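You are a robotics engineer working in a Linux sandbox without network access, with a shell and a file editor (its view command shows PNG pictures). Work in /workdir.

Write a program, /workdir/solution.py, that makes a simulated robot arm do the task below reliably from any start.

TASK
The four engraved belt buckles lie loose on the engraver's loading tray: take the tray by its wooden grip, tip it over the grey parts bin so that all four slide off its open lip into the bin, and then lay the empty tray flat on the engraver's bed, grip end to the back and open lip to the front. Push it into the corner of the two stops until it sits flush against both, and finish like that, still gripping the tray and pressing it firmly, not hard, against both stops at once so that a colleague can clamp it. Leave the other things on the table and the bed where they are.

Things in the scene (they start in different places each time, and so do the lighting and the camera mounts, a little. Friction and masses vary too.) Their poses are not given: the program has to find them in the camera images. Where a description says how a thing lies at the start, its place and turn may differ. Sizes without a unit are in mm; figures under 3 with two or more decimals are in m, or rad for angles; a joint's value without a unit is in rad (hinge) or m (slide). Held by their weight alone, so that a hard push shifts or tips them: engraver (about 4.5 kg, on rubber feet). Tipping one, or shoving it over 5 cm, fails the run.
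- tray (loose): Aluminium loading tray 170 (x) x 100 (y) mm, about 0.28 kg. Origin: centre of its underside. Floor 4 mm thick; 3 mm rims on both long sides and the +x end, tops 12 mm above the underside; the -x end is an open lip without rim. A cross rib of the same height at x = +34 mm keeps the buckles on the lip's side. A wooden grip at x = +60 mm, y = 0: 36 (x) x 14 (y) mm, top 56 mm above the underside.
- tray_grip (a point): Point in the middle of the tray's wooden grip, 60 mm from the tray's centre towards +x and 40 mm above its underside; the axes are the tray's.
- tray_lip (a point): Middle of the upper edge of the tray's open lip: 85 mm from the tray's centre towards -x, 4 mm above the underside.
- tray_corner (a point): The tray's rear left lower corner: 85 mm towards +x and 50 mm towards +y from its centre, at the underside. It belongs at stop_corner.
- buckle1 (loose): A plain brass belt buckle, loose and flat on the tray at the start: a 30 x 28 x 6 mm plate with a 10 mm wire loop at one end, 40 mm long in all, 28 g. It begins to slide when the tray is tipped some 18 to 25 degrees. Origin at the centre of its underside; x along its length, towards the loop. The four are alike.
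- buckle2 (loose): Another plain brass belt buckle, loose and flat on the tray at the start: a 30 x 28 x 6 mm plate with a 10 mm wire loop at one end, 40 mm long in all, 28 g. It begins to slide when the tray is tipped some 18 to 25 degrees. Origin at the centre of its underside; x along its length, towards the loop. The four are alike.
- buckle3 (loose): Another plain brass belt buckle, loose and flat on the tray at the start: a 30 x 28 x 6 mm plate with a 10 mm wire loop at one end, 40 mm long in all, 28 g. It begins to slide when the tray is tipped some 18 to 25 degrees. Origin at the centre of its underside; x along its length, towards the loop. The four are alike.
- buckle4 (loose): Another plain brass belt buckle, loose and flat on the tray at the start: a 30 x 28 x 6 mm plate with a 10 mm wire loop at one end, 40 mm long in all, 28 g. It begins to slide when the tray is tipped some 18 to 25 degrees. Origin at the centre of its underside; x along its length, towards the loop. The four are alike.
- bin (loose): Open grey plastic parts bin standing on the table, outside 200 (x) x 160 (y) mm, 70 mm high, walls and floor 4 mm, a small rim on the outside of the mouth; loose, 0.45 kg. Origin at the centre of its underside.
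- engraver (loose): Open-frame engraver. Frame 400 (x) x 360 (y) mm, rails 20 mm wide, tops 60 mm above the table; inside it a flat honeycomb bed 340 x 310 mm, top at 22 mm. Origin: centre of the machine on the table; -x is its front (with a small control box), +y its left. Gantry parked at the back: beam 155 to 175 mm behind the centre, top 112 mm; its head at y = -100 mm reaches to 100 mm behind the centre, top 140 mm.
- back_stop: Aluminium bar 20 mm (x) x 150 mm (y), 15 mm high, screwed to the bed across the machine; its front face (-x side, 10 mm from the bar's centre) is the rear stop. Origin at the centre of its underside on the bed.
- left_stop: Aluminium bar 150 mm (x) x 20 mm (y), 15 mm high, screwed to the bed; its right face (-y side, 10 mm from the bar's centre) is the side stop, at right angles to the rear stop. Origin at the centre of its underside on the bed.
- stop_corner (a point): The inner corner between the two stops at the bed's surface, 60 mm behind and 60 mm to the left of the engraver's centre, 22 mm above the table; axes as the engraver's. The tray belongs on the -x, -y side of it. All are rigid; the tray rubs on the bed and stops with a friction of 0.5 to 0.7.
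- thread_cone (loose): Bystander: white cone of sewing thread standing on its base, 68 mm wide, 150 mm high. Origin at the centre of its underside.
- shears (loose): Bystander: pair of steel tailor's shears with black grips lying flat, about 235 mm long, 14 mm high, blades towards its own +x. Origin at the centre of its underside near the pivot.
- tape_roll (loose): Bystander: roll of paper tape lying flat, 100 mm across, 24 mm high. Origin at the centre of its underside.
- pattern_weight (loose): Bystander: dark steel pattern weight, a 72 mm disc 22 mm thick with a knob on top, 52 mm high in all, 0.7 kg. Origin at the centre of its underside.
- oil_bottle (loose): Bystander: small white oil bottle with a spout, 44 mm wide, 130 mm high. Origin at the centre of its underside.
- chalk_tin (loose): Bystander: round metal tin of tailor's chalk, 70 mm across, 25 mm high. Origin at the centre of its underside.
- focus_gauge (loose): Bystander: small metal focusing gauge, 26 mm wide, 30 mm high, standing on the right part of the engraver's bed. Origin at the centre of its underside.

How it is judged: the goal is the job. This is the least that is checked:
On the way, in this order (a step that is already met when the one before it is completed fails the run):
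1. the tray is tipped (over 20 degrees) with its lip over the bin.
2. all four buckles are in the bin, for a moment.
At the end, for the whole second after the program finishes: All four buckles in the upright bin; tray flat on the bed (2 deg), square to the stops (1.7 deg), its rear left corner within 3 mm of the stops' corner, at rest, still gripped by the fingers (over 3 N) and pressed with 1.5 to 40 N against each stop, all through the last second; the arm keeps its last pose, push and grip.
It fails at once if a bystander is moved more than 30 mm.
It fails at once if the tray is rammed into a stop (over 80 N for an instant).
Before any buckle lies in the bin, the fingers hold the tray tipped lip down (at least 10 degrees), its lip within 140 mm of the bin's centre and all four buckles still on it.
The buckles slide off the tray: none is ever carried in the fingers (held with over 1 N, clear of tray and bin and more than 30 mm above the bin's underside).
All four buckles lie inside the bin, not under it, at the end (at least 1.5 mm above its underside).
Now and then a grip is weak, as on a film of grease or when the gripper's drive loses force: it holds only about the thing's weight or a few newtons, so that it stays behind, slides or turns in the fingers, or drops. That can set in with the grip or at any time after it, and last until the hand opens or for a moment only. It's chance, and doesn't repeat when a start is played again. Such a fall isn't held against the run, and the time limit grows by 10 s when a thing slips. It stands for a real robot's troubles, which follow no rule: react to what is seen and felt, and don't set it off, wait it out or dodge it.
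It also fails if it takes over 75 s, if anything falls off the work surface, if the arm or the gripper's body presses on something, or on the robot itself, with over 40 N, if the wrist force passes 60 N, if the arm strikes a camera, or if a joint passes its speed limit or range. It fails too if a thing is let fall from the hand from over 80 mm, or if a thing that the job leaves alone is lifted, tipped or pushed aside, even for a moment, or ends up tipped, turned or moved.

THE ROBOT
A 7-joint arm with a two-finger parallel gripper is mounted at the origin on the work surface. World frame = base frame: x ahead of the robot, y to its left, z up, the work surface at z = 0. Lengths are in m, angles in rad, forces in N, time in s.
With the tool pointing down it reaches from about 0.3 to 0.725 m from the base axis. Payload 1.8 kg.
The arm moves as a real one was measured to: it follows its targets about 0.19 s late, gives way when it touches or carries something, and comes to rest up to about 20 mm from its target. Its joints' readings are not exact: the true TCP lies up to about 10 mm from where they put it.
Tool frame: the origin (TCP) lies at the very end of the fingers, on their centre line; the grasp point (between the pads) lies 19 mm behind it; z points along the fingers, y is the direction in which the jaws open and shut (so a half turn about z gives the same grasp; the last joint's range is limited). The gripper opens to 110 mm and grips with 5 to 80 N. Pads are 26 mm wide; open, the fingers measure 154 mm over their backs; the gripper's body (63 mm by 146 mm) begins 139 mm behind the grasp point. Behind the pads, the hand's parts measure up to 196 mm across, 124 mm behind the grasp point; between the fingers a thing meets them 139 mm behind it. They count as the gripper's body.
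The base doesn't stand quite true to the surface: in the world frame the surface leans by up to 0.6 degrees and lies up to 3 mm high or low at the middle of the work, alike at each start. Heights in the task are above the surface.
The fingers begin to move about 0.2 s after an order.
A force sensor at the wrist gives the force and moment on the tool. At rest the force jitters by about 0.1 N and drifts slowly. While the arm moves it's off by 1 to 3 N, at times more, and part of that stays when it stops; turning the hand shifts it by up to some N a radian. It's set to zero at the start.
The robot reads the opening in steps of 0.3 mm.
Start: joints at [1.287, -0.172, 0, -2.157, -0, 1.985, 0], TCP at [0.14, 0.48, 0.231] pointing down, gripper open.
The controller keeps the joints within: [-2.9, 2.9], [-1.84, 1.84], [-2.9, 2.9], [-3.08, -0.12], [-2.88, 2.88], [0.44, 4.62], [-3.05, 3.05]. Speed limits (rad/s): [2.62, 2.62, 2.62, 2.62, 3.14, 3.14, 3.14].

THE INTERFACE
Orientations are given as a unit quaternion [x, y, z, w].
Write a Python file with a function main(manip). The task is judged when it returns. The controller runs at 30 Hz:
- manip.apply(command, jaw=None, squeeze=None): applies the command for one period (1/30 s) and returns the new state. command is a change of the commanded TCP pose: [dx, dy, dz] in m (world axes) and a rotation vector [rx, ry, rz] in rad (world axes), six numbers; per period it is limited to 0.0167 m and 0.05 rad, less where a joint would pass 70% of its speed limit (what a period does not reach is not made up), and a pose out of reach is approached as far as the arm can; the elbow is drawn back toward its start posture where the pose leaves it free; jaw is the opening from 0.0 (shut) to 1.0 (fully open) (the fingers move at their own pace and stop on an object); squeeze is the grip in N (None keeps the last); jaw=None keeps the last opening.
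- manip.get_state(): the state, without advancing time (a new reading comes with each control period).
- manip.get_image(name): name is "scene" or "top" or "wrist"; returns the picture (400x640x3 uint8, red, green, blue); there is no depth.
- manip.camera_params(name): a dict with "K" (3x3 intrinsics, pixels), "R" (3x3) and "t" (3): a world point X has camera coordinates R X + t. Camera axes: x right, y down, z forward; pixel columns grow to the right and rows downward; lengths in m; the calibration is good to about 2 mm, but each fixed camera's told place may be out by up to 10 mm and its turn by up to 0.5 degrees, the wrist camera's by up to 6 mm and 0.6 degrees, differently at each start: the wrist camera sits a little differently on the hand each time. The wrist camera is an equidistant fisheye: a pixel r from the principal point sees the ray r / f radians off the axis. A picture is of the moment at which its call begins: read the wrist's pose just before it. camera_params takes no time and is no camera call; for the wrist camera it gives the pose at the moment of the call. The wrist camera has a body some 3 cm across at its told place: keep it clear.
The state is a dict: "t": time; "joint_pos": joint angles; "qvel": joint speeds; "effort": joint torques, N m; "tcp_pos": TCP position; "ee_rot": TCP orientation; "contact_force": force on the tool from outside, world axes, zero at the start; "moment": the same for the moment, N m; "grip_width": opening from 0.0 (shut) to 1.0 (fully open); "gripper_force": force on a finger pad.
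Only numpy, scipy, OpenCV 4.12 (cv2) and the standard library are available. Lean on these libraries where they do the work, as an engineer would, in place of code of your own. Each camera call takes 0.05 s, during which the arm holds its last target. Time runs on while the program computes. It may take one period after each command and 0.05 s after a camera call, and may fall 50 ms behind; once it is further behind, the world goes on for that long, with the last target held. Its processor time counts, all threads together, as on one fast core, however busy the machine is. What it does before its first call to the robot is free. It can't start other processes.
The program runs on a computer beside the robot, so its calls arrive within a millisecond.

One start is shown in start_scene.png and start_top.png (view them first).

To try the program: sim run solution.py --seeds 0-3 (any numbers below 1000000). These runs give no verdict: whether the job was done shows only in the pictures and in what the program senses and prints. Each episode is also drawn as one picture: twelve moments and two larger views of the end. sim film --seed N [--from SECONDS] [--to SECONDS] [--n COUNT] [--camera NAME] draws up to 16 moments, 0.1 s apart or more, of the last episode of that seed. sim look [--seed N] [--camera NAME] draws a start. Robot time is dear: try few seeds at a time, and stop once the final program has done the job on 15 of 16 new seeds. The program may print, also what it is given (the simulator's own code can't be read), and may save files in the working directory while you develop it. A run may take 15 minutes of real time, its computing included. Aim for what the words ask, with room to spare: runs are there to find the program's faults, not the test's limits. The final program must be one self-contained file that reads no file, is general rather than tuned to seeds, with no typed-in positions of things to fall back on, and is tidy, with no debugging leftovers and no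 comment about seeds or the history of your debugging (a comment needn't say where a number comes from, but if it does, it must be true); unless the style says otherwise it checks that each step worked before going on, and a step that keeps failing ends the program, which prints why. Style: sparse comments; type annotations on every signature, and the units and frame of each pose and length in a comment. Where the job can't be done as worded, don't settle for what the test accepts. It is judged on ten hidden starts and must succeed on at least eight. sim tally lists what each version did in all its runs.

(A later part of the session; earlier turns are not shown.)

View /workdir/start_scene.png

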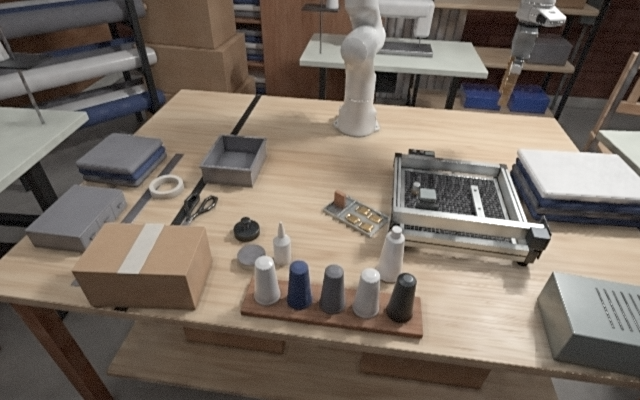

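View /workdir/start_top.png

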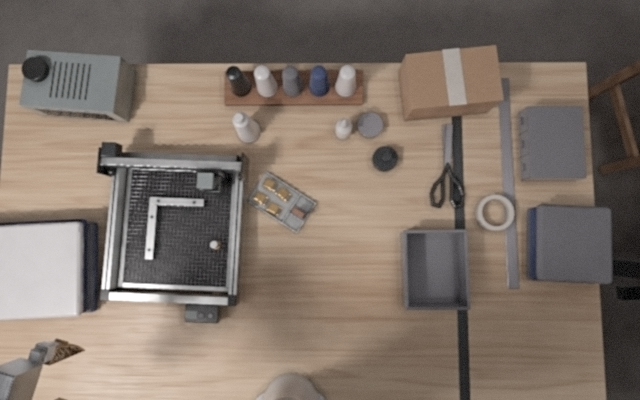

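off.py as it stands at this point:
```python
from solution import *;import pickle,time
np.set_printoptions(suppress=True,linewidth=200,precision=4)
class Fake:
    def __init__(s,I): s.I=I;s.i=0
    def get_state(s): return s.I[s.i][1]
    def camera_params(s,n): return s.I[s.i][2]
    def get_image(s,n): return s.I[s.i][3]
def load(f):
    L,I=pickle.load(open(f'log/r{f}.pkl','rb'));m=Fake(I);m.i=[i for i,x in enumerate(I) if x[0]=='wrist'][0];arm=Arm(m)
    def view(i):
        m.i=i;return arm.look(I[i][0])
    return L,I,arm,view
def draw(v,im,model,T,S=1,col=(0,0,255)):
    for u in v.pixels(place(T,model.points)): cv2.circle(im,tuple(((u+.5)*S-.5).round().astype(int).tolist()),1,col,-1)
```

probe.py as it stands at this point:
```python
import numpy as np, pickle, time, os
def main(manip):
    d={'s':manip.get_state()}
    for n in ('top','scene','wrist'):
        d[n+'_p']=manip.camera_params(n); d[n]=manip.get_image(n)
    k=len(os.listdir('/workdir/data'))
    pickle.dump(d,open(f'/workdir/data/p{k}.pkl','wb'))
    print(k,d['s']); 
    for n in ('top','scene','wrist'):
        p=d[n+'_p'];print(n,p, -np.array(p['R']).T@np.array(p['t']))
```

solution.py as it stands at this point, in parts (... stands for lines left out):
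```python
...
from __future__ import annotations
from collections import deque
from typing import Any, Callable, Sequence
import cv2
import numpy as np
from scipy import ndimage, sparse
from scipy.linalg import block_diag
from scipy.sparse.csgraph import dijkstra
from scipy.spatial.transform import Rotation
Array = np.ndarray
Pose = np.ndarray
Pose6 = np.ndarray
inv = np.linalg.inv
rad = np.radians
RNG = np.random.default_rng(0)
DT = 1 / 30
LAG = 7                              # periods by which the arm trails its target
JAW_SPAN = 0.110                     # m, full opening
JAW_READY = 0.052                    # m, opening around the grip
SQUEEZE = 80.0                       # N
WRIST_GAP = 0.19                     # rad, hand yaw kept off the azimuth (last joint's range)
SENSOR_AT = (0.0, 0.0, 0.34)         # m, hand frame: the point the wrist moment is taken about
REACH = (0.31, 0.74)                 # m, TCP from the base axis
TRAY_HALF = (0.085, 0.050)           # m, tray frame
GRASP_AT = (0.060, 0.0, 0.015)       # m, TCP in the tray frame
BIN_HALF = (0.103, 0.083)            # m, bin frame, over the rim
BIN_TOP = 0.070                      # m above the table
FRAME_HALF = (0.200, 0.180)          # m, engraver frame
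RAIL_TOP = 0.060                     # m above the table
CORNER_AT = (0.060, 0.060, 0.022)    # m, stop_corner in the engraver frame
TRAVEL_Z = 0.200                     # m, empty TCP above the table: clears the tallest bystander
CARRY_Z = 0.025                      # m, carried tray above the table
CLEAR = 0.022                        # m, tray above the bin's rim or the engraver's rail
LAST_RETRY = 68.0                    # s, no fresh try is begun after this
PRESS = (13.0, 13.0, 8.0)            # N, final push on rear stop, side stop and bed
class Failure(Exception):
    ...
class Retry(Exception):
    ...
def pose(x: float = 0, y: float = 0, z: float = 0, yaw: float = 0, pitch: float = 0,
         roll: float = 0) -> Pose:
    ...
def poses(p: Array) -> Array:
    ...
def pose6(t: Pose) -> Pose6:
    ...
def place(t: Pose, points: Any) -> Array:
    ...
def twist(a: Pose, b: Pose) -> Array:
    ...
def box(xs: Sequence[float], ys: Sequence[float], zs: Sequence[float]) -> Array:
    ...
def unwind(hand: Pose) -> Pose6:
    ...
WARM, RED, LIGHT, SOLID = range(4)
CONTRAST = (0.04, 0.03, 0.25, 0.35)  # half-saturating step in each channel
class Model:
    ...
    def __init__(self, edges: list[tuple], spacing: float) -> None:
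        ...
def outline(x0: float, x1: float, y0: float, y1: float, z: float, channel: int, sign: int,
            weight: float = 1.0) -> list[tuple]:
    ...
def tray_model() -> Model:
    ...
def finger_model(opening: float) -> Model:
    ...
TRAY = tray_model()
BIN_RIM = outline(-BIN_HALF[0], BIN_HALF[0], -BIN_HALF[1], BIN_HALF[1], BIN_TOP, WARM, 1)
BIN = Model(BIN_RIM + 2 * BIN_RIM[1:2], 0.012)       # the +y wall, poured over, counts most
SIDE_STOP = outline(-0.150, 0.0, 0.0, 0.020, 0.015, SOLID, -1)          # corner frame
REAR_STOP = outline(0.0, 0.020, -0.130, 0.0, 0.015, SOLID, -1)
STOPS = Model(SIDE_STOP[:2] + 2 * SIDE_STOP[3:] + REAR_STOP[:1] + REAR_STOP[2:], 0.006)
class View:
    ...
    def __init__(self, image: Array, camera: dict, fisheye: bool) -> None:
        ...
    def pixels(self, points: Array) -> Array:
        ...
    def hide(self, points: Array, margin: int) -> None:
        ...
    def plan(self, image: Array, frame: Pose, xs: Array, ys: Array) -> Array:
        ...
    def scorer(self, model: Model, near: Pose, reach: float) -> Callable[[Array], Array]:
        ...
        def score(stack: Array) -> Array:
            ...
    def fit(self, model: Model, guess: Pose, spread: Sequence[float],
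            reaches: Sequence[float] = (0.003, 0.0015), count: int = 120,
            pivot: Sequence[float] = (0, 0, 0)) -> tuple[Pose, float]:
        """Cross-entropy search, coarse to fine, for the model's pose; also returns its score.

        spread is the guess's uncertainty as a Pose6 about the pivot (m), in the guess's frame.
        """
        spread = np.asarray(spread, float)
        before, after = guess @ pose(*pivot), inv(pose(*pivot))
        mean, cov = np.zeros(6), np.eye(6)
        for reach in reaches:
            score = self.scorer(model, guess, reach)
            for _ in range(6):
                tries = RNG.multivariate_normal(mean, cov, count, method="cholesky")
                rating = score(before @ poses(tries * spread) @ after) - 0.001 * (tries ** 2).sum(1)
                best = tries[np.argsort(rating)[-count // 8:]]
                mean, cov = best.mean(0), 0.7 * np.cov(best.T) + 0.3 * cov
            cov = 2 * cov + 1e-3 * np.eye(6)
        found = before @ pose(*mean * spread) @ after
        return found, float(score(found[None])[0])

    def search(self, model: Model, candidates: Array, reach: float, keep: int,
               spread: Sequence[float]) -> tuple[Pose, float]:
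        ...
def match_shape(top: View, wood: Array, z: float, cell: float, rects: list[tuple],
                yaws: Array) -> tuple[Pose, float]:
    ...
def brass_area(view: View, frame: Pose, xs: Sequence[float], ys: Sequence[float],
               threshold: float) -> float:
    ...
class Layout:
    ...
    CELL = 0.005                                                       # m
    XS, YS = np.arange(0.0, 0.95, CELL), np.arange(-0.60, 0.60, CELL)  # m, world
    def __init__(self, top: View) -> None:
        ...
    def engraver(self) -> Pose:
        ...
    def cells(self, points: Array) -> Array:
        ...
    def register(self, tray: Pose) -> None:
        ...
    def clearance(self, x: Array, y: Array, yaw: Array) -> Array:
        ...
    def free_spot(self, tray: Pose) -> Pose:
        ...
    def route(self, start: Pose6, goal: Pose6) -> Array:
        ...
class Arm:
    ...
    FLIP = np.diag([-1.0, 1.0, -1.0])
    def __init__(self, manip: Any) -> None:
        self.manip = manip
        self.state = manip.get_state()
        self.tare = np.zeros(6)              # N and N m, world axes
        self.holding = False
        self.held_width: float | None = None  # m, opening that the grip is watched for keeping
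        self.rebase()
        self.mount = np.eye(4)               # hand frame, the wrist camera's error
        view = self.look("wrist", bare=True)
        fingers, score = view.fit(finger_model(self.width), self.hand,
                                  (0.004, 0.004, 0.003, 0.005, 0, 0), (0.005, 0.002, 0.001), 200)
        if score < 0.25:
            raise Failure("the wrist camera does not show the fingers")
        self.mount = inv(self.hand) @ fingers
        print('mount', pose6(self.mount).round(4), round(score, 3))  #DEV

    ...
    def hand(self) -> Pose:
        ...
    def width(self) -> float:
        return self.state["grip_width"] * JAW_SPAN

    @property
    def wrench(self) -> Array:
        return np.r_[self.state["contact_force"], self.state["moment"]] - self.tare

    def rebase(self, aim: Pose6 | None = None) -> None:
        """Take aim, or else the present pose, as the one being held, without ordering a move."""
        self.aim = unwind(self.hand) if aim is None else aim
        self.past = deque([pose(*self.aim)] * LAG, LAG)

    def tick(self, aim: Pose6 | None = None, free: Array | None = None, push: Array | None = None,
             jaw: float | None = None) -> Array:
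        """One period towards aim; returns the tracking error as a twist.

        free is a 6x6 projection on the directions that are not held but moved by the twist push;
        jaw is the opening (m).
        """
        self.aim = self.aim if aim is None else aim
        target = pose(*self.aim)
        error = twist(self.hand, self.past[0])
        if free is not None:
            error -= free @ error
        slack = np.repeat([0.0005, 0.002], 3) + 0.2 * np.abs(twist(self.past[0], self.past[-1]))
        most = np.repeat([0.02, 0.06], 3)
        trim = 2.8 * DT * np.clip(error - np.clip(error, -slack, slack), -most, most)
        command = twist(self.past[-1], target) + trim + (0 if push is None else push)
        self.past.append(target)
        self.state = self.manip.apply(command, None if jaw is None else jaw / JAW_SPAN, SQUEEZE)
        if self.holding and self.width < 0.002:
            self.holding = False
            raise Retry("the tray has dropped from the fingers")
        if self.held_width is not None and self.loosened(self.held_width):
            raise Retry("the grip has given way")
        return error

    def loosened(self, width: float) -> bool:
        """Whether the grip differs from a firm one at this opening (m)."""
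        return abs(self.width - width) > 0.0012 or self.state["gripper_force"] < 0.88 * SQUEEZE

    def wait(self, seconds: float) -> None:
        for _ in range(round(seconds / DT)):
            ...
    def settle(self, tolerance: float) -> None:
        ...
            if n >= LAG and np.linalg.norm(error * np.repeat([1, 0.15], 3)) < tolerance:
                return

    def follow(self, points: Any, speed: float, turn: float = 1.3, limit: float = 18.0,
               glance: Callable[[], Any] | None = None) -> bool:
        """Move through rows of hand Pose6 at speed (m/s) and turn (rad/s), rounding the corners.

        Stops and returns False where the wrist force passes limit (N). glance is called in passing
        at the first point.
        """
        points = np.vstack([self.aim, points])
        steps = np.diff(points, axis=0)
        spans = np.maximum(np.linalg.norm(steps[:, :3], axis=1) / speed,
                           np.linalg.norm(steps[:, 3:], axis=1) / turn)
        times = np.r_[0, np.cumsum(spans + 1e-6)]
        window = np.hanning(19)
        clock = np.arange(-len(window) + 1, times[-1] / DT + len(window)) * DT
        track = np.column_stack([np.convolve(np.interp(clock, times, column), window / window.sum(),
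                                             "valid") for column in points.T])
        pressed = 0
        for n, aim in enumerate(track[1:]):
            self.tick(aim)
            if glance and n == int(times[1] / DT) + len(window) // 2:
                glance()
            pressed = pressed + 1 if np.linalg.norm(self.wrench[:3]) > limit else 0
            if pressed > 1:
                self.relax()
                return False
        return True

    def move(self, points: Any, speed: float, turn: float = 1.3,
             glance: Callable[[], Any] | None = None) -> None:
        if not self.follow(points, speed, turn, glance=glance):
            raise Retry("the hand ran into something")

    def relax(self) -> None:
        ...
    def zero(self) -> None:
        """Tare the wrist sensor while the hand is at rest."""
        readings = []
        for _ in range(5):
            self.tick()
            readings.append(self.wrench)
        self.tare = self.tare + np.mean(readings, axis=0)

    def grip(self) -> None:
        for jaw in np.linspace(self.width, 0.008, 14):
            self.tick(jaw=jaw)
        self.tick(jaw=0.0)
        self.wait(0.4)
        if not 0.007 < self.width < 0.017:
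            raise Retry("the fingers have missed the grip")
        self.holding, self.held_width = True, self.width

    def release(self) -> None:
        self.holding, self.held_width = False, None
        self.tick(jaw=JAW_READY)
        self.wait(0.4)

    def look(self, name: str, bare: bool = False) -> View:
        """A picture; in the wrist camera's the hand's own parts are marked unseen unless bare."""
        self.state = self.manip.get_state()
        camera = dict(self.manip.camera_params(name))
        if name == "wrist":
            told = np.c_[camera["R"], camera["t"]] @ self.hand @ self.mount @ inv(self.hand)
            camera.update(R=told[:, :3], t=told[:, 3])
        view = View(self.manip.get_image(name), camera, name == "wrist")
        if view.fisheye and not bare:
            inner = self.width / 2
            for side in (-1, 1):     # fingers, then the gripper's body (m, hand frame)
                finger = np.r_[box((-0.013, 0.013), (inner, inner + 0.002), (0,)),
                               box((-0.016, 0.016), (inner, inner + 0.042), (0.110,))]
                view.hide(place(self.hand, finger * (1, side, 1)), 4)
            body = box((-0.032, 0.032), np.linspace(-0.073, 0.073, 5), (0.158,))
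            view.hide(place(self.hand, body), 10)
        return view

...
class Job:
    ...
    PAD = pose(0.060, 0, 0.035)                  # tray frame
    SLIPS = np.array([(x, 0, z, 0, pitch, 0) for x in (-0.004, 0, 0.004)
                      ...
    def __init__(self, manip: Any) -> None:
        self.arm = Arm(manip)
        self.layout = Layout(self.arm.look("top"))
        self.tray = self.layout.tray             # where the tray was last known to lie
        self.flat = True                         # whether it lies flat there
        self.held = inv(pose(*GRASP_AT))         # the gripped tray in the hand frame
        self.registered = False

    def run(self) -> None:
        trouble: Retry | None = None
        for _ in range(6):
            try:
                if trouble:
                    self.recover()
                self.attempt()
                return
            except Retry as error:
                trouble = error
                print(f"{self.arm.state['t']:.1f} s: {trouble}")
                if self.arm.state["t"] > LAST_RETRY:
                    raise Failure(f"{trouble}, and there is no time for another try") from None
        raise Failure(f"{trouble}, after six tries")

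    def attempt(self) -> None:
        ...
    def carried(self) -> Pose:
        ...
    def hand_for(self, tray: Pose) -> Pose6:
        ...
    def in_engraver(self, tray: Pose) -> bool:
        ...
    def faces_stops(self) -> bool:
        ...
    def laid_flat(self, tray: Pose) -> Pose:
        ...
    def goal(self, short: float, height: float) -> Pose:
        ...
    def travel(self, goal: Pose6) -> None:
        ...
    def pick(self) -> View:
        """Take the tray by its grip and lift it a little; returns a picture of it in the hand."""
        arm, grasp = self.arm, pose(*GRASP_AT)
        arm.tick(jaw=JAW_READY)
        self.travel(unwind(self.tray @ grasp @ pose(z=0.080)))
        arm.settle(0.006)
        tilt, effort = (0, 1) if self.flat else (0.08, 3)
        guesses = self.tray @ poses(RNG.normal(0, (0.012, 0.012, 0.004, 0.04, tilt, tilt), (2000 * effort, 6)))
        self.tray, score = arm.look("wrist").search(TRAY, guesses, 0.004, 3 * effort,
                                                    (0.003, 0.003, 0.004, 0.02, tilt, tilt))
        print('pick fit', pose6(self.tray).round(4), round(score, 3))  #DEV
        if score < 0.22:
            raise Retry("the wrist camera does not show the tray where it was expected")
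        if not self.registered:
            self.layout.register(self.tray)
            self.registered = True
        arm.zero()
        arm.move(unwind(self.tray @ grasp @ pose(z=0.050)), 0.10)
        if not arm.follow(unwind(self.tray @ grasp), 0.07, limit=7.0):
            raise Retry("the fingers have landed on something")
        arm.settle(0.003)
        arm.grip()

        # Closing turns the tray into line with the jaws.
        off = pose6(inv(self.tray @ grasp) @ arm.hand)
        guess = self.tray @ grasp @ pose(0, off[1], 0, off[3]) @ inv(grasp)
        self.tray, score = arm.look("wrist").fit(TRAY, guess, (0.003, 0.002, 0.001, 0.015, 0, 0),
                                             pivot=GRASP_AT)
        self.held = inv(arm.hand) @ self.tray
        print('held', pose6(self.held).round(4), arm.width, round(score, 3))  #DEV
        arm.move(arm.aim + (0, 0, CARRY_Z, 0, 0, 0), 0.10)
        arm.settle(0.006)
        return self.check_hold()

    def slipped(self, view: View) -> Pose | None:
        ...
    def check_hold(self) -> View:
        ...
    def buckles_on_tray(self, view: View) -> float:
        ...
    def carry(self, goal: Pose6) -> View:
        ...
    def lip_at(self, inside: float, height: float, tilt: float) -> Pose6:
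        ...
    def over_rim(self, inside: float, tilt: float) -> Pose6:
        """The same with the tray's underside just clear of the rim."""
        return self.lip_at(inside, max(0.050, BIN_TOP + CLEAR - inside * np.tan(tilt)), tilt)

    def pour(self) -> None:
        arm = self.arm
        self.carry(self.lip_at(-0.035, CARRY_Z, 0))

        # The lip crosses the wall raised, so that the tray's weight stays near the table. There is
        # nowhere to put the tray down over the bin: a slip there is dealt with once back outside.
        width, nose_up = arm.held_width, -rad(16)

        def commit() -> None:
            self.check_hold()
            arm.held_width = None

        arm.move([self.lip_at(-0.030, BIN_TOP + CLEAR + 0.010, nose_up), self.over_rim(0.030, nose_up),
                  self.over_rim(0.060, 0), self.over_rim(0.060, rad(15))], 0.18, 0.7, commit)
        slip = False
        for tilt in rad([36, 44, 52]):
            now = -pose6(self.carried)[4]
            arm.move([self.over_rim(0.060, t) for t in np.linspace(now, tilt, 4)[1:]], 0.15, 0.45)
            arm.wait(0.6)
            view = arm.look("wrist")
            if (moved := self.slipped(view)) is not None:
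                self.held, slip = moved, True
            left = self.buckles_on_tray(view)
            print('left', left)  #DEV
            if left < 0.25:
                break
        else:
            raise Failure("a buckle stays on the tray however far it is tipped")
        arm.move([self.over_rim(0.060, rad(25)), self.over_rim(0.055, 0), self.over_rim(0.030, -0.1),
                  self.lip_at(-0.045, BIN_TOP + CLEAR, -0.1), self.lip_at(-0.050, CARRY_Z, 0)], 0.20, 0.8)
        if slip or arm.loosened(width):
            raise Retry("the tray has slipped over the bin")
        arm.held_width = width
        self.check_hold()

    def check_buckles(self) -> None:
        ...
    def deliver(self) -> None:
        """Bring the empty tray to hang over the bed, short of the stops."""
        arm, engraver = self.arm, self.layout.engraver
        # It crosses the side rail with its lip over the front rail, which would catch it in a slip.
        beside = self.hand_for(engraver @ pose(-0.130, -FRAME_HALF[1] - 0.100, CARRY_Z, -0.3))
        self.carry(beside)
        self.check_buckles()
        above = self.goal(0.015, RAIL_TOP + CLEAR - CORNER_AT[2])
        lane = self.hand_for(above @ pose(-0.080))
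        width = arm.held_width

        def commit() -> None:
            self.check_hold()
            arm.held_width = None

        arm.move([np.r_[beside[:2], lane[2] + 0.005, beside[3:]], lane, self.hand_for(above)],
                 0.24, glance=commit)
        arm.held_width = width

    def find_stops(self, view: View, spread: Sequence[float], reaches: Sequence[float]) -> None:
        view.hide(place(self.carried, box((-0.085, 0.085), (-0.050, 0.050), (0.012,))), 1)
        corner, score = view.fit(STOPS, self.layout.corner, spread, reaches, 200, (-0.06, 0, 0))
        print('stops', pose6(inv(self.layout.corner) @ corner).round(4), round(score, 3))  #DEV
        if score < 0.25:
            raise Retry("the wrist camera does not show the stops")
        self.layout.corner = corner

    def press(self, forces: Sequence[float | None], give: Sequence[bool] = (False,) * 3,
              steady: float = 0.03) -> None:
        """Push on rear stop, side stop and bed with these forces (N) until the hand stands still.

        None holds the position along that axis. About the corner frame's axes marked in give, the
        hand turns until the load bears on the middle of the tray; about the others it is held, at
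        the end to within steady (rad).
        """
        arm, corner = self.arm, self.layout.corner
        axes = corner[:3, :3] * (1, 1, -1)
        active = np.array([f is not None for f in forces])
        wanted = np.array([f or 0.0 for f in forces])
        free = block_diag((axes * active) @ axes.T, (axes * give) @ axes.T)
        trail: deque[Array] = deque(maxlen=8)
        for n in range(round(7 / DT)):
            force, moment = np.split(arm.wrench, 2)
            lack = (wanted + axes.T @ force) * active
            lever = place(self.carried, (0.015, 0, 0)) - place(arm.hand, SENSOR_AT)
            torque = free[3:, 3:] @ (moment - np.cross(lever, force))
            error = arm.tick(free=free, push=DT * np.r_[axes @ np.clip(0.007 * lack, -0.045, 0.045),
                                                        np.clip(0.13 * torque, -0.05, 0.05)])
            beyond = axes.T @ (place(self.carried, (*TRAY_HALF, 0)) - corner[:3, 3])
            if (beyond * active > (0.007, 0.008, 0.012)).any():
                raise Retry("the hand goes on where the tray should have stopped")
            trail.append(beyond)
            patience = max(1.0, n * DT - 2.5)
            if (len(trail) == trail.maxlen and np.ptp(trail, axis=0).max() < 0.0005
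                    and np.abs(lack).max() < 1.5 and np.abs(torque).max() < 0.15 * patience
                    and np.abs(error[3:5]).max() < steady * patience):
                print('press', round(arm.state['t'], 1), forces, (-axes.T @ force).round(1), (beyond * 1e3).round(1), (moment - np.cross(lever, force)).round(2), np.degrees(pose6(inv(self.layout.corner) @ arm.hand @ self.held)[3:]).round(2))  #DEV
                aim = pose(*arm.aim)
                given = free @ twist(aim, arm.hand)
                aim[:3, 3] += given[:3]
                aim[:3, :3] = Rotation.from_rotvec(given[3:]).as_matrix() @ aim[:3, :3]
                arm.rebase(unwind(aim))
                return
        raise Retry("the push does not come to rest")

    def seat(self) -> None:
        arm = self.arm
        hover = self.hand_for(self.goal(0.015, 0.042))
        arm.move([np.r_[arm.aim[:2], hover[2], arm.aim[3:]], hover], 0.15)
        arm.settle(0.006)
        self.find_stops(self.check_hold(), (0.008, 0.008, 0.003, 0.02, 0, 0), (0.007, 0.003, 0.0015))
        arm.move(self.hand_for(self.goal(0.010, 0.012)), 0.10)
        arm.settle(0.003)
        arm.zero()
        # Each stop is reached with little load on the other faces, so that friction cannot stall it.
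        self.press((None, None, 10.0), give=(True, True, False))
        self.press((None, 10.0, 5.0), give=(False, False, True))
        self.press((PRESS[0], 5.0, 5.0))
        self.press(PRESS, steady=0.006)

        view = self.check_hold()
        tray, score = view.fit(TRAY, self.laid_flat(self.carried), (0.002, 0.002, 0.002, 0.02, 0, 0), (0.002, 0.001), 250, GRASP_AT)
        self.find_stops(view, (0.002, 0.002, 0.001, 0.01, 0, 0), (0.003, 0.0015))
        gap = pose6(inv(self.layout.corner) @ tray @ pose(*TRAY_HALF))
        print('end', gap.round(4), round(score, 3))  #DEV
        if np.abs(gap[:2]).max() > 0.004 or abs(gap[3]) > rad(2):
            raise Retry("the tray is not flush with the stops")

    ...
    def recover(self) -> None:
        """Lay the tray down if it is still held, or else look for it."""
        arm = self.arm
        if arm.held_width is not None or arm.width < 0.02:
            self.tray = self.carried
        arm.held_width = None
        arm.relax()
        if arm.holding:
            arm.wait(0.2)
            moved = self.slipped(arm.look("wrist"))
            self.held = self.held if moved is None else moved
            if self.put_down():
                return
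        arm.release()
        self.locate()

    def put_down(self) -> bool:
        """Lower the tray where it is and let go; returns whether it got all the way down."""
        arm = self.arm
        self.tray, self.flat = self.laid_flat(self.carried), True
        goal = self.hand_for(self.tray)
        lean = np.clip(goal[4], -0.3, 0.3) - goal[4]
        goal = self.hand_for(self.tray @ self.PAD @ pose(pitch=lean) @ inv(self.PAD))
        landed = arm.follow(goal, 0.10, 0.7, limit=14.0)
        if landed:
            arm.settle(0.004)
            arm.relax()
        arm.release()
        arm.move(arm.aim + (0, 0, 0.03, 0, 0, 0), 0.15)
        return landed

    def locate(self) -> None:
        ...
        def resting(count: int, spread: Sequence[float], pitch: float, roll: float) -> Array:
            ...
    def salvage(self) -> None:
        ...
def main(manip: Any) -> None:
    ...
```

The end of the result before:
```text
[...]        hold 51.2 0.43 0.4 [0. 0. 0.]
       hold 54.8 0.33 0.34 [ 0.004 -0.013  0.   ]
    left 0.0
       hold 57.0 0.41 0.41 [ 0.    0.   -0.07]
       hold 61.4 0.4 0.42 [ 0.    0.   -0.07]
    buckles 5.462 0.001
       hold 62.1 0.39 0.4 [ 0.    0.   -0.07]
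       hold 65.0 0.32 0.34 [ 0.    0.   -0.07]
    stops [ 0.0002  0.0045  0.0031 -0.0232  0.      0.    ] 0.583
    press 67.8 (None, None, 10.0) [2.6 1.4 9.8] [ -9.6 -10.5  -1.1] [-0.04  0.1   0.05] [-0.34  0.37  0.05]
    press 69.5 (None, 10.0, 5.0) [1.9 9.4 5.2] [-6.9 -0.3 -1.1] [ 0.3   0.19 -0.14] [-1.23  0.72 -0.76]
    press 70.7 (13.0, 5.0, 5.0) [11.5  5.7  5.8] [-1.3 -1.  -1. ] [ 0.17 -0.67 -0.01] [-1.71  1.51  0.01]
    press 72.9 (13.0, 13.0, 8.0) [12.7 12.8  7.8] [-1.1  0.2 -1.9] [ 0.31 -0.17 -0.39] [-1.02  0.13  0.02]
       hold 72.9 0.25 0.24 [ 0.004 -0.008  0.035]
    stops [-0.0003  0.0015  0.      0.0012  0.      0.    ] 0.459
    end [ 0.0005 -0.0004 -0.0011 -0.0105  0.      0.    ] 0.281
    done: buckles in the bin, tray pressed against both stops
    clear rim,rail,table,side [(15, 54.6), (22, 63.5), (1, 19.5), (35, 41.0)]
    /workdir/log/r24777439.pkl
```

```bash
cd /workdir; grep held out_2[5-7].txt; python3 - <<'E'
import pickle,numpy as np,glob
np.set_printoptions(suppress=True,linewidth=200)
for f,ts in (('24505637',(41.3,)),('24651965',(46.6,)),('24777439',(10.9,19.5,41.0))):
  L,I=pickle.load(open(f'/workdir/log/r{f}.pkl','rb'))
  for t in ts:
    print(f,t,[(round(s['grip_width']*110,1),round(s['gripper_force'])) for s,c,j in L if t-.35<s['t']<t+1.5][::2])
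E
```

```text
out_25.txt:    held [-0.058  -0.0003 -0.016  -0.0079 -0.0005  0.0009] 0.011609230769230768 0.451
out_25.txt:    held [-0.0631 -0.0002 -0.0152 -0.0044  0.0026  0.0022] 0.011609230769230768 0.406
out_25.txt:    held [-0.0621 -0.     -0.0159 -0.0045  0.0003  0.0003] 0.010926334841628959 0.427
out_26.txt:    held [-0.0591  0.0004 -0.0162 -0.0069  0.0023  0.0013] 0.011609230769230768 0.458
out_26.txt:    held [-0.0628 -0.0001 -0.015  -0.0047  0.0054  0.0006] 0.011609230769230768 0.358
out_26.txt:    held [-0.0634  0.0003 -0.0133 -0.0117  0.001   0.0025] 0.011267782805429864 0.385
out_27.txt:    held [-0.0635 -0.0002 -0.0141  0.0083 -0.0019  0.0016] 0.011609230769230768 0.445
out_27.txt:    held [-0.0627 -0.0003 -0.0151  0.0151  0.0025  0.0018] 0.013316470588235294 0.425
out_27.txt:    held [-0.0605 -0.0004 -0.0149  0.0073  0.0027  0.0014] 0.010926334841628959 0.432
out_27.txt:    held [-0.058   0.0002 -0.0138 -0.0098  0.001  -0.0003] 0.013316470588235294 0.477
out_27.txt:    held [-0.0585 -0.0002 -0.0153 -0.0038  0.0006 -0.0005] 0.010926334841628959 0.471
24505637 41.3 [(11.6, 80), (11.6, 80), (11.6, 80), (11.6, 80), (11.6, 80), (11.6, 80), (12.6, 27), (13.0, 21), (13.0, 21), (13.0, 21), (13.0, 21), (13.0, 21), (13.0, 21), (13.0, 21), (13.0, 21), (13.0, 21), (13.0, 21), (13.0, 21), (13.0, 21), (13.0, 21), (13.0, 21), (13.0, 21), (13.0, 21), (13.0, 21), (13.0, 21), (13.0, 21), (13.0, 21)]
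24651965 46.6 [(11.6, 80), (11.6, 80), (11.6, 80), (11.6, 80), (11.6, 80), (11.3, 81), (11.3, 80), (11.3, 80), (11.3, 80), (11.3, 80), (11.3, 80), (11.3, 80), (11.3, 80), (11.3, 80), (11.3, 80), (11.3, 80), (11.3, 80), (11.3, 80), (11.3, 80), (11.3, 80), (11.3, 80), (11.3, 80), (11.3, 80), (11.3, 80), (11.3, 80), (11.3, 80), (11.3, 80)]
24777439 10.9 [(11.6, 80), (11.6, 80), (11.6, 80), (11.6, 80), (11.6, 80), (12.6, 27), (10.9, 80), (10.9, 80), (10.9, 80), (10.9, 80), (10.9, 80), (10.9, 80), (10.9, 80), (10.9, 80), (10.9, 80), (10.9, 80), (10.9, 80), (10.9, 80), (10.9, 80), (10.9, 80), (10.9, 80), (10.9, 80), (10.9, 80), (10.9, 80), (10.9, 80), (10.9, 80), (10.9, 80)]
24777439 19.5 [(10.9, 80), (10.9, 80), (10.9, 80), (13.3, 14), (13.3, 11), (13.3, 11), (13.3, 11), (13.3, 11), (13.3, 11), (13.3, 11), (13.3, 11), (13.3, 11), (13.3, 11), (13.7, 11), (13.7, 11), (13.7, 11), (13.7, 11), (13.7, 11), (13.7, 11), (13.7, 11), (13.7, 11), (13.7, 11), (13.7, 11), (13.7, 11), (27.7, 0), (45.4, 0)]
24777439 41.0 [(12.0, 60), (10.9, 80), (10.9, 80), (13.3, 14), (13.3, 12), (13.3, 12), (13.3, 12), (13.3, 12), (13.3, 12), (13.3, 12), (13.3, 12), (13.3, 12), (13.3, 12), (13.3, 12), (13.3, 12), (13.3, 12), (13.3, 12), (13.3, 12), (13.3, 12), (13.3, 12), (13.3, 12), (13.3, 12), (13.3, 12), (13.3, 12), (18.1, 0), (38.9, 0)]
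```

```bash
cd /workdir; python3 - <<'E'
s=open('solution.py').read()
def rep(a,b,n=1):
    global s
    assert s.count(a)>=1,a
    s=s.replace(a,b)
rep('''        self.holding = False
        self.held_width: float | None = None  # m, opening that the grip is watched for keeping
''','''        self.holding = False
        self.watchful = False                # whether a loosened grip stops the move
        self.firm_width = 0.0                # m, opening when the tray was gripped
''')
rep('''            self.holding = False
            raise Retry("the tray has dropped''','''            self.holding = self.watchful = False
            raise Retry("the tray has dropped''')
rep("if self.held_width is not None and self.loosened(self.held_width):","if self.watchful and self.loose:")
a=s.index("    def loosened(");b=s.index("    def wait(");s=s[:a]+s[b:]
rep('''    def rebase(''','''    @property
    def loose(self) -> bool:
        return (abs(self.width - self.firm_width) > 0.0012
                or self.state["gripper_force"] < 0.88 * SQUEEZE)

    def rebase(''')
rep("glance: Callable[[], Any] | None = None) -> bool:","passing: Sequence[Callable[[], Any]] = ()) -> bool:")
rep('''glance is called in passing
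        at the first point.''','''The functions in passing are
        called on the way, one at each point.''')
rep('''            if glance and n == int(times[1] / DT) + len(window) // 2:
                glance()
''','''            for time, action in zip(times[1:], passing):
                if n == int(time / DT) + len(window) // 2:
                    action()
''')
rep("glance: Callable[[], Any] | None = None) -> None:","passing: Sequence[Callable[[], Any]] = ()) -> None:")
rep("turn, glance=glance)","turn, passing=passing)")
a=s.index("    def grip(");b=s.index("    def look(")
s=s[:a]+'''    def grip(self) -> None:
        """Close gently on the grip, and afresh if the hold feels weak."""
        for _ in range(3):
            for jaw in np.linspace(self.width, 0.008, 12):
                self.tick(jaw=jaw)
            self.tick(jaw=0.0)
            self.wait(0.4)
            self.firm_width = self.width
            if not 0.007 < self.width < 0.017:
                raise Retry("the fingers have missed the grip")
            if not self.loose:
                self.holding = self.watchful = True
                return
            print(f"{self.state['t']:.1f} s: the grip is weak")
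            self.release()
        raise Retry("the grip stays weak")

    def release(self) -> None:
        self.holding = self.watchful = False
        self.tick(jaw=JAW_READY)
        self.wait(0.4)

    def commit(self) -> None:
        """Keep moving even if the grip loosens: there is nowhere to put the tray down."""
        self.watchful = False

'''+s[b:]
rep("for _ in range(6):\n            try:","for _ in range(8):\n            try:")
rep("after six tries","after eight tries")
a=s.index("        self.travel(unwind(self.tray @ grasp @ pose(z=0.080)))");b=s.index("        arm.settle(0.003)\n        arm.grip()")
s=s[:a]+'''        hover = 0.055 if self.registered and self.flat else 0.080     # m, tray frame
        self.travel(unwind(self.tray @ grasp @ pose(z=hover)))
        arm.settle(0.008)
        tilt, effort = (0, 1) if self.flat else (0.08, 3)
        depth = 0 if self.flat and self.in_engraver(self.tray) else 0.004
        guesses = RNG.normal(0, (0.012, 0.012, depth, 0.04, tilt, tilt), (2000 * effort, 6))
        self.tray, score = arm.look("wrist").search(TRAY, self.tray @ poses(guesses), 0.004, 3 * effort,
                                                    (0.003, 0.003, depth, 0.02, tilt, tilt))
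        print('pick fit', pose6(self.tray).round(4), round(score, 3))  #DEV
        if score < 0.22:
            raise Retry("the wrist camera does not show the tray where it was expected")
        if not self.registered:
            self.layout.register(self.tray)
            self.registered = True
        arm.zero()
        way = [unwind(self.tray @ grasp @ pose(z=z)) for z in (0.055, 0)]
        if not arm.follow(way, 0.07, limit=7.0):
            raise Retry("the fingers have landed on something")
'''+s[b:]
a=s.index("        # The lip crosses the wall raised");b=s.index("        slip = False")
s=s[:a]+'''        # The lip crosses the wall raised, so that the tray's weight stays near the table.
        nose_up = -rad(16)
        arm.move([self.lip_at(-0.030, BIN_TOP + CLEAR + 0.010, nose_up), self.over_rim(0.030, nose_up),
                  self.over_rim(0.060, 0), self.over_rim(0.060, rad(15))], 0.18, 0.7,
                 (self.check_hold, arm.commit))
'''+s[b:]
rep('''        if slip or arm.loosened(width):
            raise Retry("the tray has slipped over the bin")
        arm.held_width = width
''','''        if slip:
            raise Retry("the tray has slipped over the bin")
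        arm.watchful = True
''')
a=s.index("        width = arm.held_width\n\n        def commit");b=s.index("    def find_stops")
s=s[:a]+'''        raised = np.r_[beside[:2], lane[2] + 0.005, beside[3:]]
        arm.move([raised, raised, lane, self.hand_for(above)], 0.24, passing=(self.check_hold, arm.commit))
        arm.watchful = True

'''+s[b:]
rep('''            if (beyond * active > (0.007, 0.008, 0.012)).any():
''','''            askew = np.abs(twist(corner, self.carried)[3:]).max()
            if (beyond * active > (0.007, 0.008, 0.014)).any() or askew > rad(6):
''')
rep('''        if arm.held_width is not None or arm.width < 0.02:
            self.tray = self.carried
        arm.held_width = None
''','''        if arm.width < 0.020:
            self.tray = self.carried
        arm.watchful = False
''')
rep('''        arm.release()
        arm.move(arm.aim + (0, 0, 0.03, 0, 0, 0), 0.15)
        return landed''','''        arm.release()
        return landed''')
rep("            arm.settle(0.004)\n            arm.relax()","            arm.settle(0.005)\n            arm.relax()")
rep('''        hover = self.hand_for(self.goal(0.015, 0.042))
        arm.move([np.r_[arm.aim[:2], hover[2], arm.aim[3:]], hover], 0.15)
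        arm.settle(0.006)
        self.find_stops(self.check_hold(), (0.008, 0.008, 0.003, 0.02, 0, 0), (0.007, 0.003, 0.0015))
''','''        if not self.stops_seen or np.linalg.norm(twist(self.carried, self.goal(0, 0))[:2]) > 0.025:
            hover = self.hand_for(self.goal(0.015, 0.042))
            arm.move([np.r_[arm.aim[:2], hover[2], arm.aim[3:]], hover], 0.15)
            arm.settle(0.006)
            self.find_stops(self.check_hold(), (0.008, 0.008, 0.003, 0.02, 0, 0), (0.007, 0.003, 0.0015))
''')
rep('''        self.layout.corner = corner
''','''        self.layout.corner, self.stops_seen = corner, True
''')
rep('''        self.registered = False
''','''        self.registered = False                  # whether the layout has been tied to the arm
        self.stops_seen = False                  # whether the wrist camera has placed the stops
''')
open('solution.py','w').write(s)
E
cat > t12.py <<'E'
from off import *
for k in range(12):
    d=pickle.load(open(f'data/p{k}.pkl','rb'));v=View(d['top'],d['top_p'],False);l=Layout(v)
    print([round(brass_area(v,l.tray,(-.085,.03),(-.05,.05),t),1) for t in (.12,.13,.15)],round(brass_area(v,pose(),(.2,.4),(-.15,.05),.12),2),end=' | ')
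E
python3 t12.py; sed -n '/^class Job/,$p' solution.py
```

```text
[1.4, 1.0, 0.1] 0.0 | [1.3, 0.8, 0.1] 0.0 | [1.5, 1.0, 0.1] 0.0 | [1.0, 0.5, 0.0] 0.0 | [1.3, 0.8, 0.0] 0.0 | [0.9, 0.4, 0.0] 0.0 | [1.2, 0.8, 0.0] 0.0 | [0.6, 0.2, 0.0] 0.0 | [0.9, 0.5, 0.0] 0.0 | [1.1, 0.6, 0.0] 0.0 | [1.1, 0.7, 0.0] 0.0 | [1.4, 1.0, 0.1] 0.0 | class Job:
    # Ways the tray can slide (m) and swing (rad) between the pads, as rows of Pose6 about PAD.
    PAD = pose(0.060, 0, 0.035)                  # tray frame
    SLIPS = np.array([(x, 0, z, 0, pitch, 0) for x in (-0.004, 0, 0.004)
                      for z in (0, -0.004, -0.008, -0.013, -0.019, -0.026)
                      for pitch in rad([*range(-60, -20, 4), *range(-20, 9, 2)])])

    def __init__(self, manip: Any) -> None:
        self.arm = Arm(manip)
        self.layout = Layout(self.arm.look("top"))
        self.tray = self.layout.tray             # where the tray was last known to lie
        self.flat = True                         # whether it lies flat there
        self.held = inv(pose(*GRASP_AT))         # the gripped tray in the hand frame
        self.registered = False                  # whether the layout has been tied to the arm
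        self.stops_seen = False                  # whether the wrist camera has placed the stops

    def run(self) -> None:
        trouble: Retry | None = None
        for _ in range(8):
            try:
                if trouble:
                    self.recover()
                self.attempt()
                return
            except Retry as error:
                trouble = error
                print(f"{self.arm.state['t']:.1f} s: {trouble}")
                if self.arm.state["t"] > LAST_RETRY:
                    raise Failure(f"{trouble}, and there is no time for another try") from None
        raise Failure(f"{trouble}, after eight tries")

    def attempt(self) -> None:
        view = self.pick()
        if not self.flat or (self.in_engraver(self.tray) and not self.faces_stops()):
            self.salvage()
            view = self.pick()
        if self.buckles_on_tray(view) > 0.25:
            self.pour()
        if not self.in_engraver(self.carried):
            self.deliver()
        self.seat()

    @property
    def carried(self) -> Pose:
        return self.arm.hand @ self.held

    def hand_for(self, tray: Pose) -> Pose6:
        return unwind(tray @ inv(self.held))

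    def in_engraver(self, tray: Pose) -> bool:
        return bool((np.abs(place(inv(self.layout.engraver), tray[:3, 3])[:2]) < FRAME_HALF).all())

    def faces_stops(self) -> bool:
        """Whether the carried tray is in the engraver and needs only a small turn to be seated."""
        turn = self.hand_for(self.goal(0, 0))[3] - self.arm.aim[3]
        return self.in_engraver(self.carried) and abs(turn) < 0.5

    def laid_flat(self, tray: Pose) -> Pose:
        """The tray's pose when flat on the bed or table under it, its grip above the same spot."""
        x, y, _, yaw, _, _ = pose6(tray @ self.PAD)
        z = self.layout.corner[2, 3] if self.in_engraver(tray) else self.layout.offset[2]
        return pose(x, y, z, yaw) @ pose(-self.PAD[0, 3])

    def goal(self, short: float, height: float) -> Pose:
        """Tray pose short (m) of both stops and at a height (m) above the bed."""
        return self.layout.corner @ pose(-TRAY_HALF[0] - short, -TRAY_HALF[1] - short, height)

    # -- taking and holding the tray

    def travel(self, goal: Pose6) -> None:
        """Take the empty hand to goal, over everything on the table unless it is close by."""
        here = self.arm.aim
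        if np.linalg.norm(goal[:2] - here[:2]) < 0.04:
            self.arm.move(goal, 0.20)
            return
        way = np.linspace(here, goal, 12)
        radius = np.linspace(np.hypot(*here[:2]), np.hypot(*goal[:2]), 12)
        azimuth = np.linspace(np.arctan2(here[1], here[0]), np.arctan2(goal[1], goal[0]), 12)
        way[:, 0], way[:, 1] = radius * np.cos(azimuth), radius * np.sin(azimuth)
        way[:, 2] = np.linspace(max(here[2], TRAVEL_Z), max(goal[2], TRAVEL_Z), 12)
        self.arm.move([*way, goal], 0.30)

    def pick(self) -> View:
        """Take the tray by its grip and lift it a little; returns a picture of it in the hand."""
        arm, grasp = self.arm, pose(*GRASP_AT)
        arm.tick(jaw=JAW_READY)
        hover = 0.055 if self.registered and self.flat else 0.080     # m, tray frame
        self.travel(unwind(self.tray @ grasp @ pose(z=hover)))
        arm.settle(0.008)
        tilt, effort = (0, 1) if self.flat else (0.08, 3)
        depth = 0 if self.flat and self.in_engraver(self.tray) else 0.004
        guesses = RNG.normal(0, (0.012, 0.012, depth, 0.04, tilt, tilt), (2000 * effort, 6))
        self.tray, score = arm.look("wrist").search(TRAY, self.tray @ poses(guesses), 0.004, 3 * effort,
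                                                    (0.003, 0.003, depth, 0.02, tilt, tilt))
        print('pick fit', pose6(self.tray).round(4), round(score, 3))  #DEV
        if score < 0.22:
            raise Retry("the wrist camera does not show the tray where it was expected")
        if not self.registered:
            self.layout.register(self.tray)
            self.registered = True
        arm.zero()
        way = [unwind(self.tray @ grasp @ pose(z=z)) for z in (0.055, 0)]
        if not arm.follow(way, 0.07, limit=7.0):
            raise Retry("the fingers have landed on something")
        arm.settle(0.003)
        arm.grip()

        # Closing turns the tray into line with the jaws.
        off = pose6(inv(self.tray @ grasp) @ arm.hand)
        guess = self.tray @ grasp @ pose(0, off[1], 0, off[3]) @ inv(grasp)
        self.tray, score = arm.look("wrist").fit(TRAY, guess, (0.003, 0.002, 0.001, 0.015, 0, 0),
                                             pivot=GRASP_AT)
        self.held = inv(arm.hand) @ self.tray
        print('held', pose6(self.held).round(4), arm.width, round(score, 3))  #DEV
        arm.move(arm.aim + (0, 0, CARRY_Z, 0, 0, 0), 0.10)
        arm.settle(0.006)
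        return self.check_hold()

    def slipped(self, view: View) -> Pose | None:
        """The tray in the hand frame if the picture shows that it has slipped, else None."""
        moves = self.PAD @ poses(self.SLIPS) @ inv(self.PAD)
        rating = view.scorer(TRAY, self.carried, 0.002)(self.carried @ moves)
        lip_rise = moves[:, 2, 3] - TRAY_HALF[0] * moves[:, 2, 0]
        kept = (lip_rise > -0.0095) & (lip_rise < 0.014) & (self.SLIPS[:, 2] > -0.010)
        print('   hold', round(self.arm.state['t'], 1), rating[kept].max().round(2), rating[~kept].max().round(2), self.SLIPS[rating.argmax()][[0, 2, 4]].round(3))  #DEV
        if rating.max() < rating[kept].max() + 0.025:
            return None
        return self.held @ moves[rating.argmax()]

    def check_hold(self) -> View:
        view = self.arm.look("wrist")
        if self.slipped(view) is not None:
            raise Retry("the tray has slipped in the fingers")
        return view

    def buckles_on_tray(self, view: View) -> float:
        return brass_area(view, self.carried @ pose(z=0.008), (-0.076, 0.028), (-0.041, 0.041), 0.09)

    def carry(self, goal: Pose6) -> View:
        """Take the tray low across the table, round the things on it, to the hand pose goal."""
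        self.arm.move(self.layout.route(self.arm.aim, goal), 0.22)
        self.arm.settle(0.008)
        return self.check_hold()

    # -- over the bin

    def lip_at(self, inside: float, height: float, tilt: float) -> Pose6:
        """Hand for the lip inside the bin's near wall and above the table (m), tilted down."""
        wall = self.layout.bin @ pose(0, BIN_HALF[1], 0, np.pi / 2)
        return self.hand_for(wall @ pose(-inside, 0, height, 0, -tilt) @ pose(TRAY_HALF[0]))

    def over_rim(self, inside: float, tilt: float) -> Pose6:
        """The same with the tray's underside just clear of the rim."""
        return self.lip_at(inside, max(0.050, BIN_TOP + CLEAR - inside * np.tan(tilt)), tilt)

    def pour(self) -> None:
        arm = self.arm
        self.carry(self.lip_at(-0.035, CARRY_Z, 0))

        # The lip crosses the wall raised, so that the tray's weight stays near the table.
        nose_up = -rad(16)
        arm.move([self.lip_at(-0.030, BIN_TOP + CLEAR + 0.010, nose_up), self.over_rim(0.030, nose_up),
                  self.over_rim(0.060, 0), self.over_rim(0.060, rad(15))], 0.18, 0.7,
                 (self.check_hold, arm.commit))
        slip = False
        for tilt in rad([36, 44, 52]):
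            now = -pose6(self.carried)[4]
            arm.move([self.over_rim(0.060, t) for t in np.linspace(now, tilt, 4)[1:]], 0.15, 0.45)
            arm.wait(0.6)
            view = arm.look("wrist")
            if (moved := self.slipped(view)) is not None:
                self.held, slip = moved, True
            left = self.buckles_on_tray(view)
            print('left', left)  #DEV
            if left < 0.25:
                break
        else:
            raise Failure("a buckle stays on the tray however far it is tipped")
        arm.move([self.over_rim(0.060, rad(25)), self.over_rim(0.055, 0), self.over_rim(0.030, -0.1),
                  self.lip_at(-0.045, BIN_TOP + CLEAR, -0.1), self.lip_at(-0.050, CARRY_Z, 0)], 0.20, 0.8)
        if slip:
            raise Retry("the tray has slipped over the bin")
        arm.watchful = True
        self.check_hold()

    def check_buckles(self) -> None:
        """Make sure from above that brass lies in the bin and none on the table round it."""
        view, layout = self.arm.look("top"), self.layout
        unshift = pose(*-layout.offset)
        view.hide(place(unshift @ self.arm.hand, box((-0.05, 0.05), (-0.08, 0.08), (-0.02, 0.15))), 4)
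        view.channels[WARM][layout.warm > 0.12] = 0
        frame = unshift @ layout.bin
        inside = brass_area(view, frame, (-0.105, 0.105), (-0.090, 0.085), 0.08)
        near = brass_area(view, frame, (-0.22, 0.22), (0.095, 0.33), 0.15)
        print('buckles', inside, near)  #DEV
        if inside < 0.8 or near > 0.5:
            raise Failure("not all the buckles have landed in the bin")

    # -- on the engraver

    def deliver(self) -> None:
        """Bring the empty tray to hang over the bed, short of the stops."""
        arm, engraver = self.arm, self.layout.engraver
        # It crosses the side rail with its lip over the front rail, which would catch it in a slip.
        beside = self.hand_for(engraver @ pose(-0.130, -FRAME_HALF[1] - 0.100, CARRY_Z, -0.3))
        self.carry(beside)
        self.check_buckles()
        above = self.goal(0.015, RAIL_TOP + CLEAR - CORNER_AT[2])
        lane = self.hand_for(above @ pose(-0.080))
        raised = np.r_[beside[:2], lane[2] + 0.005, beside[3:]]
        arm.move([raised, raised, lane, self.hand_for(above)], 0.24, passing=(self.check_hold, arm.commit))
        arm.watchful = True

    def find_stops(self, view: View, spread: Sequence[float], reaches: Sequence[float]) -> None:
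        view.hide(place(self.carried, box((-0.085, 0.085), (-0.050, 0.050), (0.012,))), 1)
        corner, score = view.fit(STOPS, self.layout.corner, spread, reaches, 200, (-0.06, 0, 0))
        print('stops', pose6(inv(self.layout.corner) @ corner).round(4), round(score, 3))  #DEV
        if score < 0.25:
            raise Retry("the wrist camera does not show the stops")
        self.layout.corner, self.stops_seen = corner, True

    def press(self, forces: Sequence[float | None], give: Sequence[bool] = (False,) * 3,
              steady: float = 0.03) -> None:
        """Push on rear stop, side stop and bed with these forces (N) until the hand stands still.

        None holds the position along that axis. About the corner frame's axes marked in give, the
        hand turns until the load bears on the middle of the tray; about the others it is held, at
        the end to within steady (rad).
        """
        arm, corner = self.arm, self.layout.corner
        axes = corner[:3, :3] * (1, 1, -1)
        active = np.array([f is not None for f in forces])
        wanted = np.array([f or 0.0 for f in forces])
        free = block_diag((axes * active) @ axes.T, (axes * give) @ axes.T)
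        trail: deque[Array] = deque(maxlen=8)
        for n in range(round(7 / DT)):
            force, moment = np.split(arm.wrench, 2)
            lack = (wanted + axes.T @ force) * active
            lever = place(self.carried, (0.015, 0, 0)) - place(arm.hand, SENSOR_AT)
            torque = free[3:, 3:] @ (moment - np.cross(lever, force))
            error = arm.tick(free=free, push=DT * np.r_[axes @ np.clip(0.007 * lack, -0.045, 0.045),
                                                        np.clip(0.13 * torque, -0.05, 0.05)])
            beyond = axes.T @ (place(self.carried, (*TRAY_HALF, 0)) - corner[:3, 3])
            askew = np.abs(twist(corner, self.carried)[3:]).max()
            if (beyond * active > (0.007, 0.008, 0.014)).any() or askew > rad(6):
                raise Retry("the hand goes on where the tray should have stopped")
            trail.append(beyond)
            patience = max(1.0, n * DT - 2.5)
            if (len(trail) == trail.maxlen and np.ptp(trail, axis=0).max() < 0.0005
                    and np.abs(lack).max() < 1.5 and np.abs(torque).max() < 0.15 * patience
                    and np.abs(error[3:5]).max() < steady * patience):
                print('press', round(arm.state['t'], 1), forces, (-axes.T @ force).round(1), (beyond * 1e3).round(1), (moment - np.cross(lever, force)).round(2), np.degrees(pose6(inv(self.layout.corner) @ arm.hand @ self.held)[3:]).round(2))  #DEV
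                aim = pose(*arm.aim)
                given = free @ twist(aim, arm.hand)
                aim[:3, 3] += given[:3]
                aim[:3, :3] = Rotation.from_rotvec(given[3:]).as_matrix() @ aim[:3, :3]
                arm.rebase(unwind(aim))
                return
        raise Retry("the push does not come to rest")

    def seat(self) -> None:
        arm = self.arm
        if not self.stops_seen or np.linalg.norm(twist(self.carried, self.goal(0, 0))[:2]) > 0.025:
            hover = self.hand_for(self.goal(0.015, 0.042))
            arm.move([np.r_[arm.aim[:2], hover[2], arm.aim[3:]], hover], 0.15)
            arm.settle(0.006)
            self.find_stops(self.check_hold(), (0.008, 0.008, 0.003, 0.02, 0, 0), (0.007, 0.003, 0.0015))
        arm.move(self.hand_for(self.goal(0.010, 0.012)), 0.10)
        arm.settle(0.003)
        arm.zero()
        # Each stop is reached with little load on the other faces, so that friction cannot stall it.
        self.press((None, None, 10.0), give=(True, True, False))
        self.press((None, 10.0, 5.0), give=(False, False, True))
        self.press((PRESS[0], 5.0, 5.0))
        self.press(PRESS, steady=0.006)

        view = self.check_hold()
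        tray, score = view.fit(TRAY, self.laid_flat(self.carried), (0.002, 0.002, 0.002, 0.02, 0, 0), (0.002, 0.001), 250, GRASP_AT)
        self.find_stops(view, (0.002, 0.002, 0.001, 0.01, 0, 0), (0.003, 0.0015))
        gap = pose6(inv(self.layout.corner) @ tray @ pose(*TRAY_HALF))
        print('end', gap.round(4), round(score, 3))  #DEV
        if np.abs(gap[:2]).max() > 0.004 or abs(gap[3]) > rad(2):
            raise Retry("the tray is not flush with the stops")

    # -- after a mishap

    def recover(self) -> None:
        """Lay the tray down if it is still held, or else look for it."""
        arm = self.arm
        if arm.width < 0.020:
            self.tray = self.carried
        arm.watchful = False
        arm.relax()
        if arm.holding:
            arm.wait(0.2)
            moved = self.slipped(arm.look("wrist"))
            self.held = self.held if moved is None else moved
            if self.put_down():
                return
        arm.release()
        self.locate()

    def put_down(self) -> bool:
        """Lower the tray where it is and let go; returns whether it got all the way down."""
        arm = self.arm
        self.tray, self.flat = self.laid_flat(self.carried), True
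        goal = self.hand_for(self.tray)
        lean = np.clip(goal[4], -0.3, 0.3) - goal[4]
        goal = self.hand_for(self.tray @ self.PAD @ pose(pitch=lean) @ inv(self.PAD))
        landed = arm.follow(goal, 0.10, 0.7, limit=14.0)
        if landed:
            arm.settle(0.005)
            arm.relax()
        arm.release()
        return landed

    def locate(self) -> None:
        """Search from above for a tray that has fallen near self.tray, flat or leaning."""
        arm, near = self.arm, self.laid_flat(self.tray)
        above = unwind(near @ pose(GRASP_AT[0] - 0.02, 0, TRAVEL_Z - near[2, 3]))
        clear = unwind(pose(*arm.aim) @ pose(z=0.06))
        arm.move([clear, above], 0.22, 1.0)
        arm.tick(jaw=JAW_SPAN)
        arm.settle(0.010)
        view = arm.look("wrist")
        floors = self.layout.offset[2], self.layout.corner[2, 3]
        brown = cv2.blur(view.channels[RED] + 0.15 * view.channels[WARM], (5, 5)) * view.visible

        def resting(count: int, spread: Sequence[float], pitch: float, roll: float) -> Array:
            """Poses tilted by up to pitch and roll that touch table or bed and put the grip on brown."""
            rows = np.c_[RNG.normal(0, spread, (count, 4)), RNG.uniform(-1, 1, (count, 2)) * (pitch, roll)]
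            stack = near @ poses(rows)
            lowest = np.abs(stack[:, 2, :2]) @ TRAY_HALF
            on_bed = RNG.random(count) < 0.7 * self.in_engraver(near)
            stack[:, 2, 3] = np.where(on_bed, floors[1], floors[0]) + lowest
            grips = view.pixels(stack[:, :3] @ (0.055, 0, 0.052, 1)).round().astype(int)
            column, row = np.clip(grips, 0, np.subtract(brown.shape[::-1], 1)).T
            return stack[np.argsort(brown[row, column])[-count // 15:]]

        for count, spread in ((20000, (0.030, 0.022, 0, 0.15)), (50000, (0.040, 0.040, 0, 0.7))):
            level, level_score = view.search(TRAY, resting(count, spread, 0, 0), 0.006, 4,
                                             (0.004, 0.004, 0.005, 0.04, 0, 0))
            leaning, score = view.search(TRAY, resting(4 * count, spread, rad(50), rad(20)), 0.005, 10,
                                         (0.005, 0.005, 0.008, 0.05, 0.10, 0.12))
            print('locate', pose6(level).round(3), round(level_score, 3), pose6(leaning).round(3), round(score, 3))  #DEV
            if max(score, level_score) > 0.24:
                self.flat = level_score > score - 0.03
                self.tray = level if self.flat else leaning
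                return
        raise Retry("the fallen tray cannot be seen")

    def salvage(self) -> None:
        """Lift a tray that was leaning on something clear of it and lay it on a free spot."""
        arm, tray = self.arm, self.carried
        spot = self.goal(0.015, 0) if self.faces_stops() else self.layout.free_spot(tray)
        height = self.layout.offset[2] + BIN_TOP + CLEAR
        lift = pose(z=height - tray[2, 3] + np.abs(tray[2, :2]) @ TRAY_HALF)
        way = [lift @ tray, pose(*tray[:2, 3], height + 0.02, pose6(tray)[3]),
               pose(z=height + 0.01 - spot[2, 3]) @ spot, pose(z=CARRY_Z) @ spot]
        arm.move([self.hand_for(t) for t in way], 0.18, 0.8)
        if not self.put_down():
            raise Retry("the tray could not be laid flat")


def main(manip: Any) -> None:
    try:
        Job(manip).run()
        print("done: buckles in the bin, tray pressed against both stops")
    except Failure as failure:
        print(f"stopped: {failure}")
```

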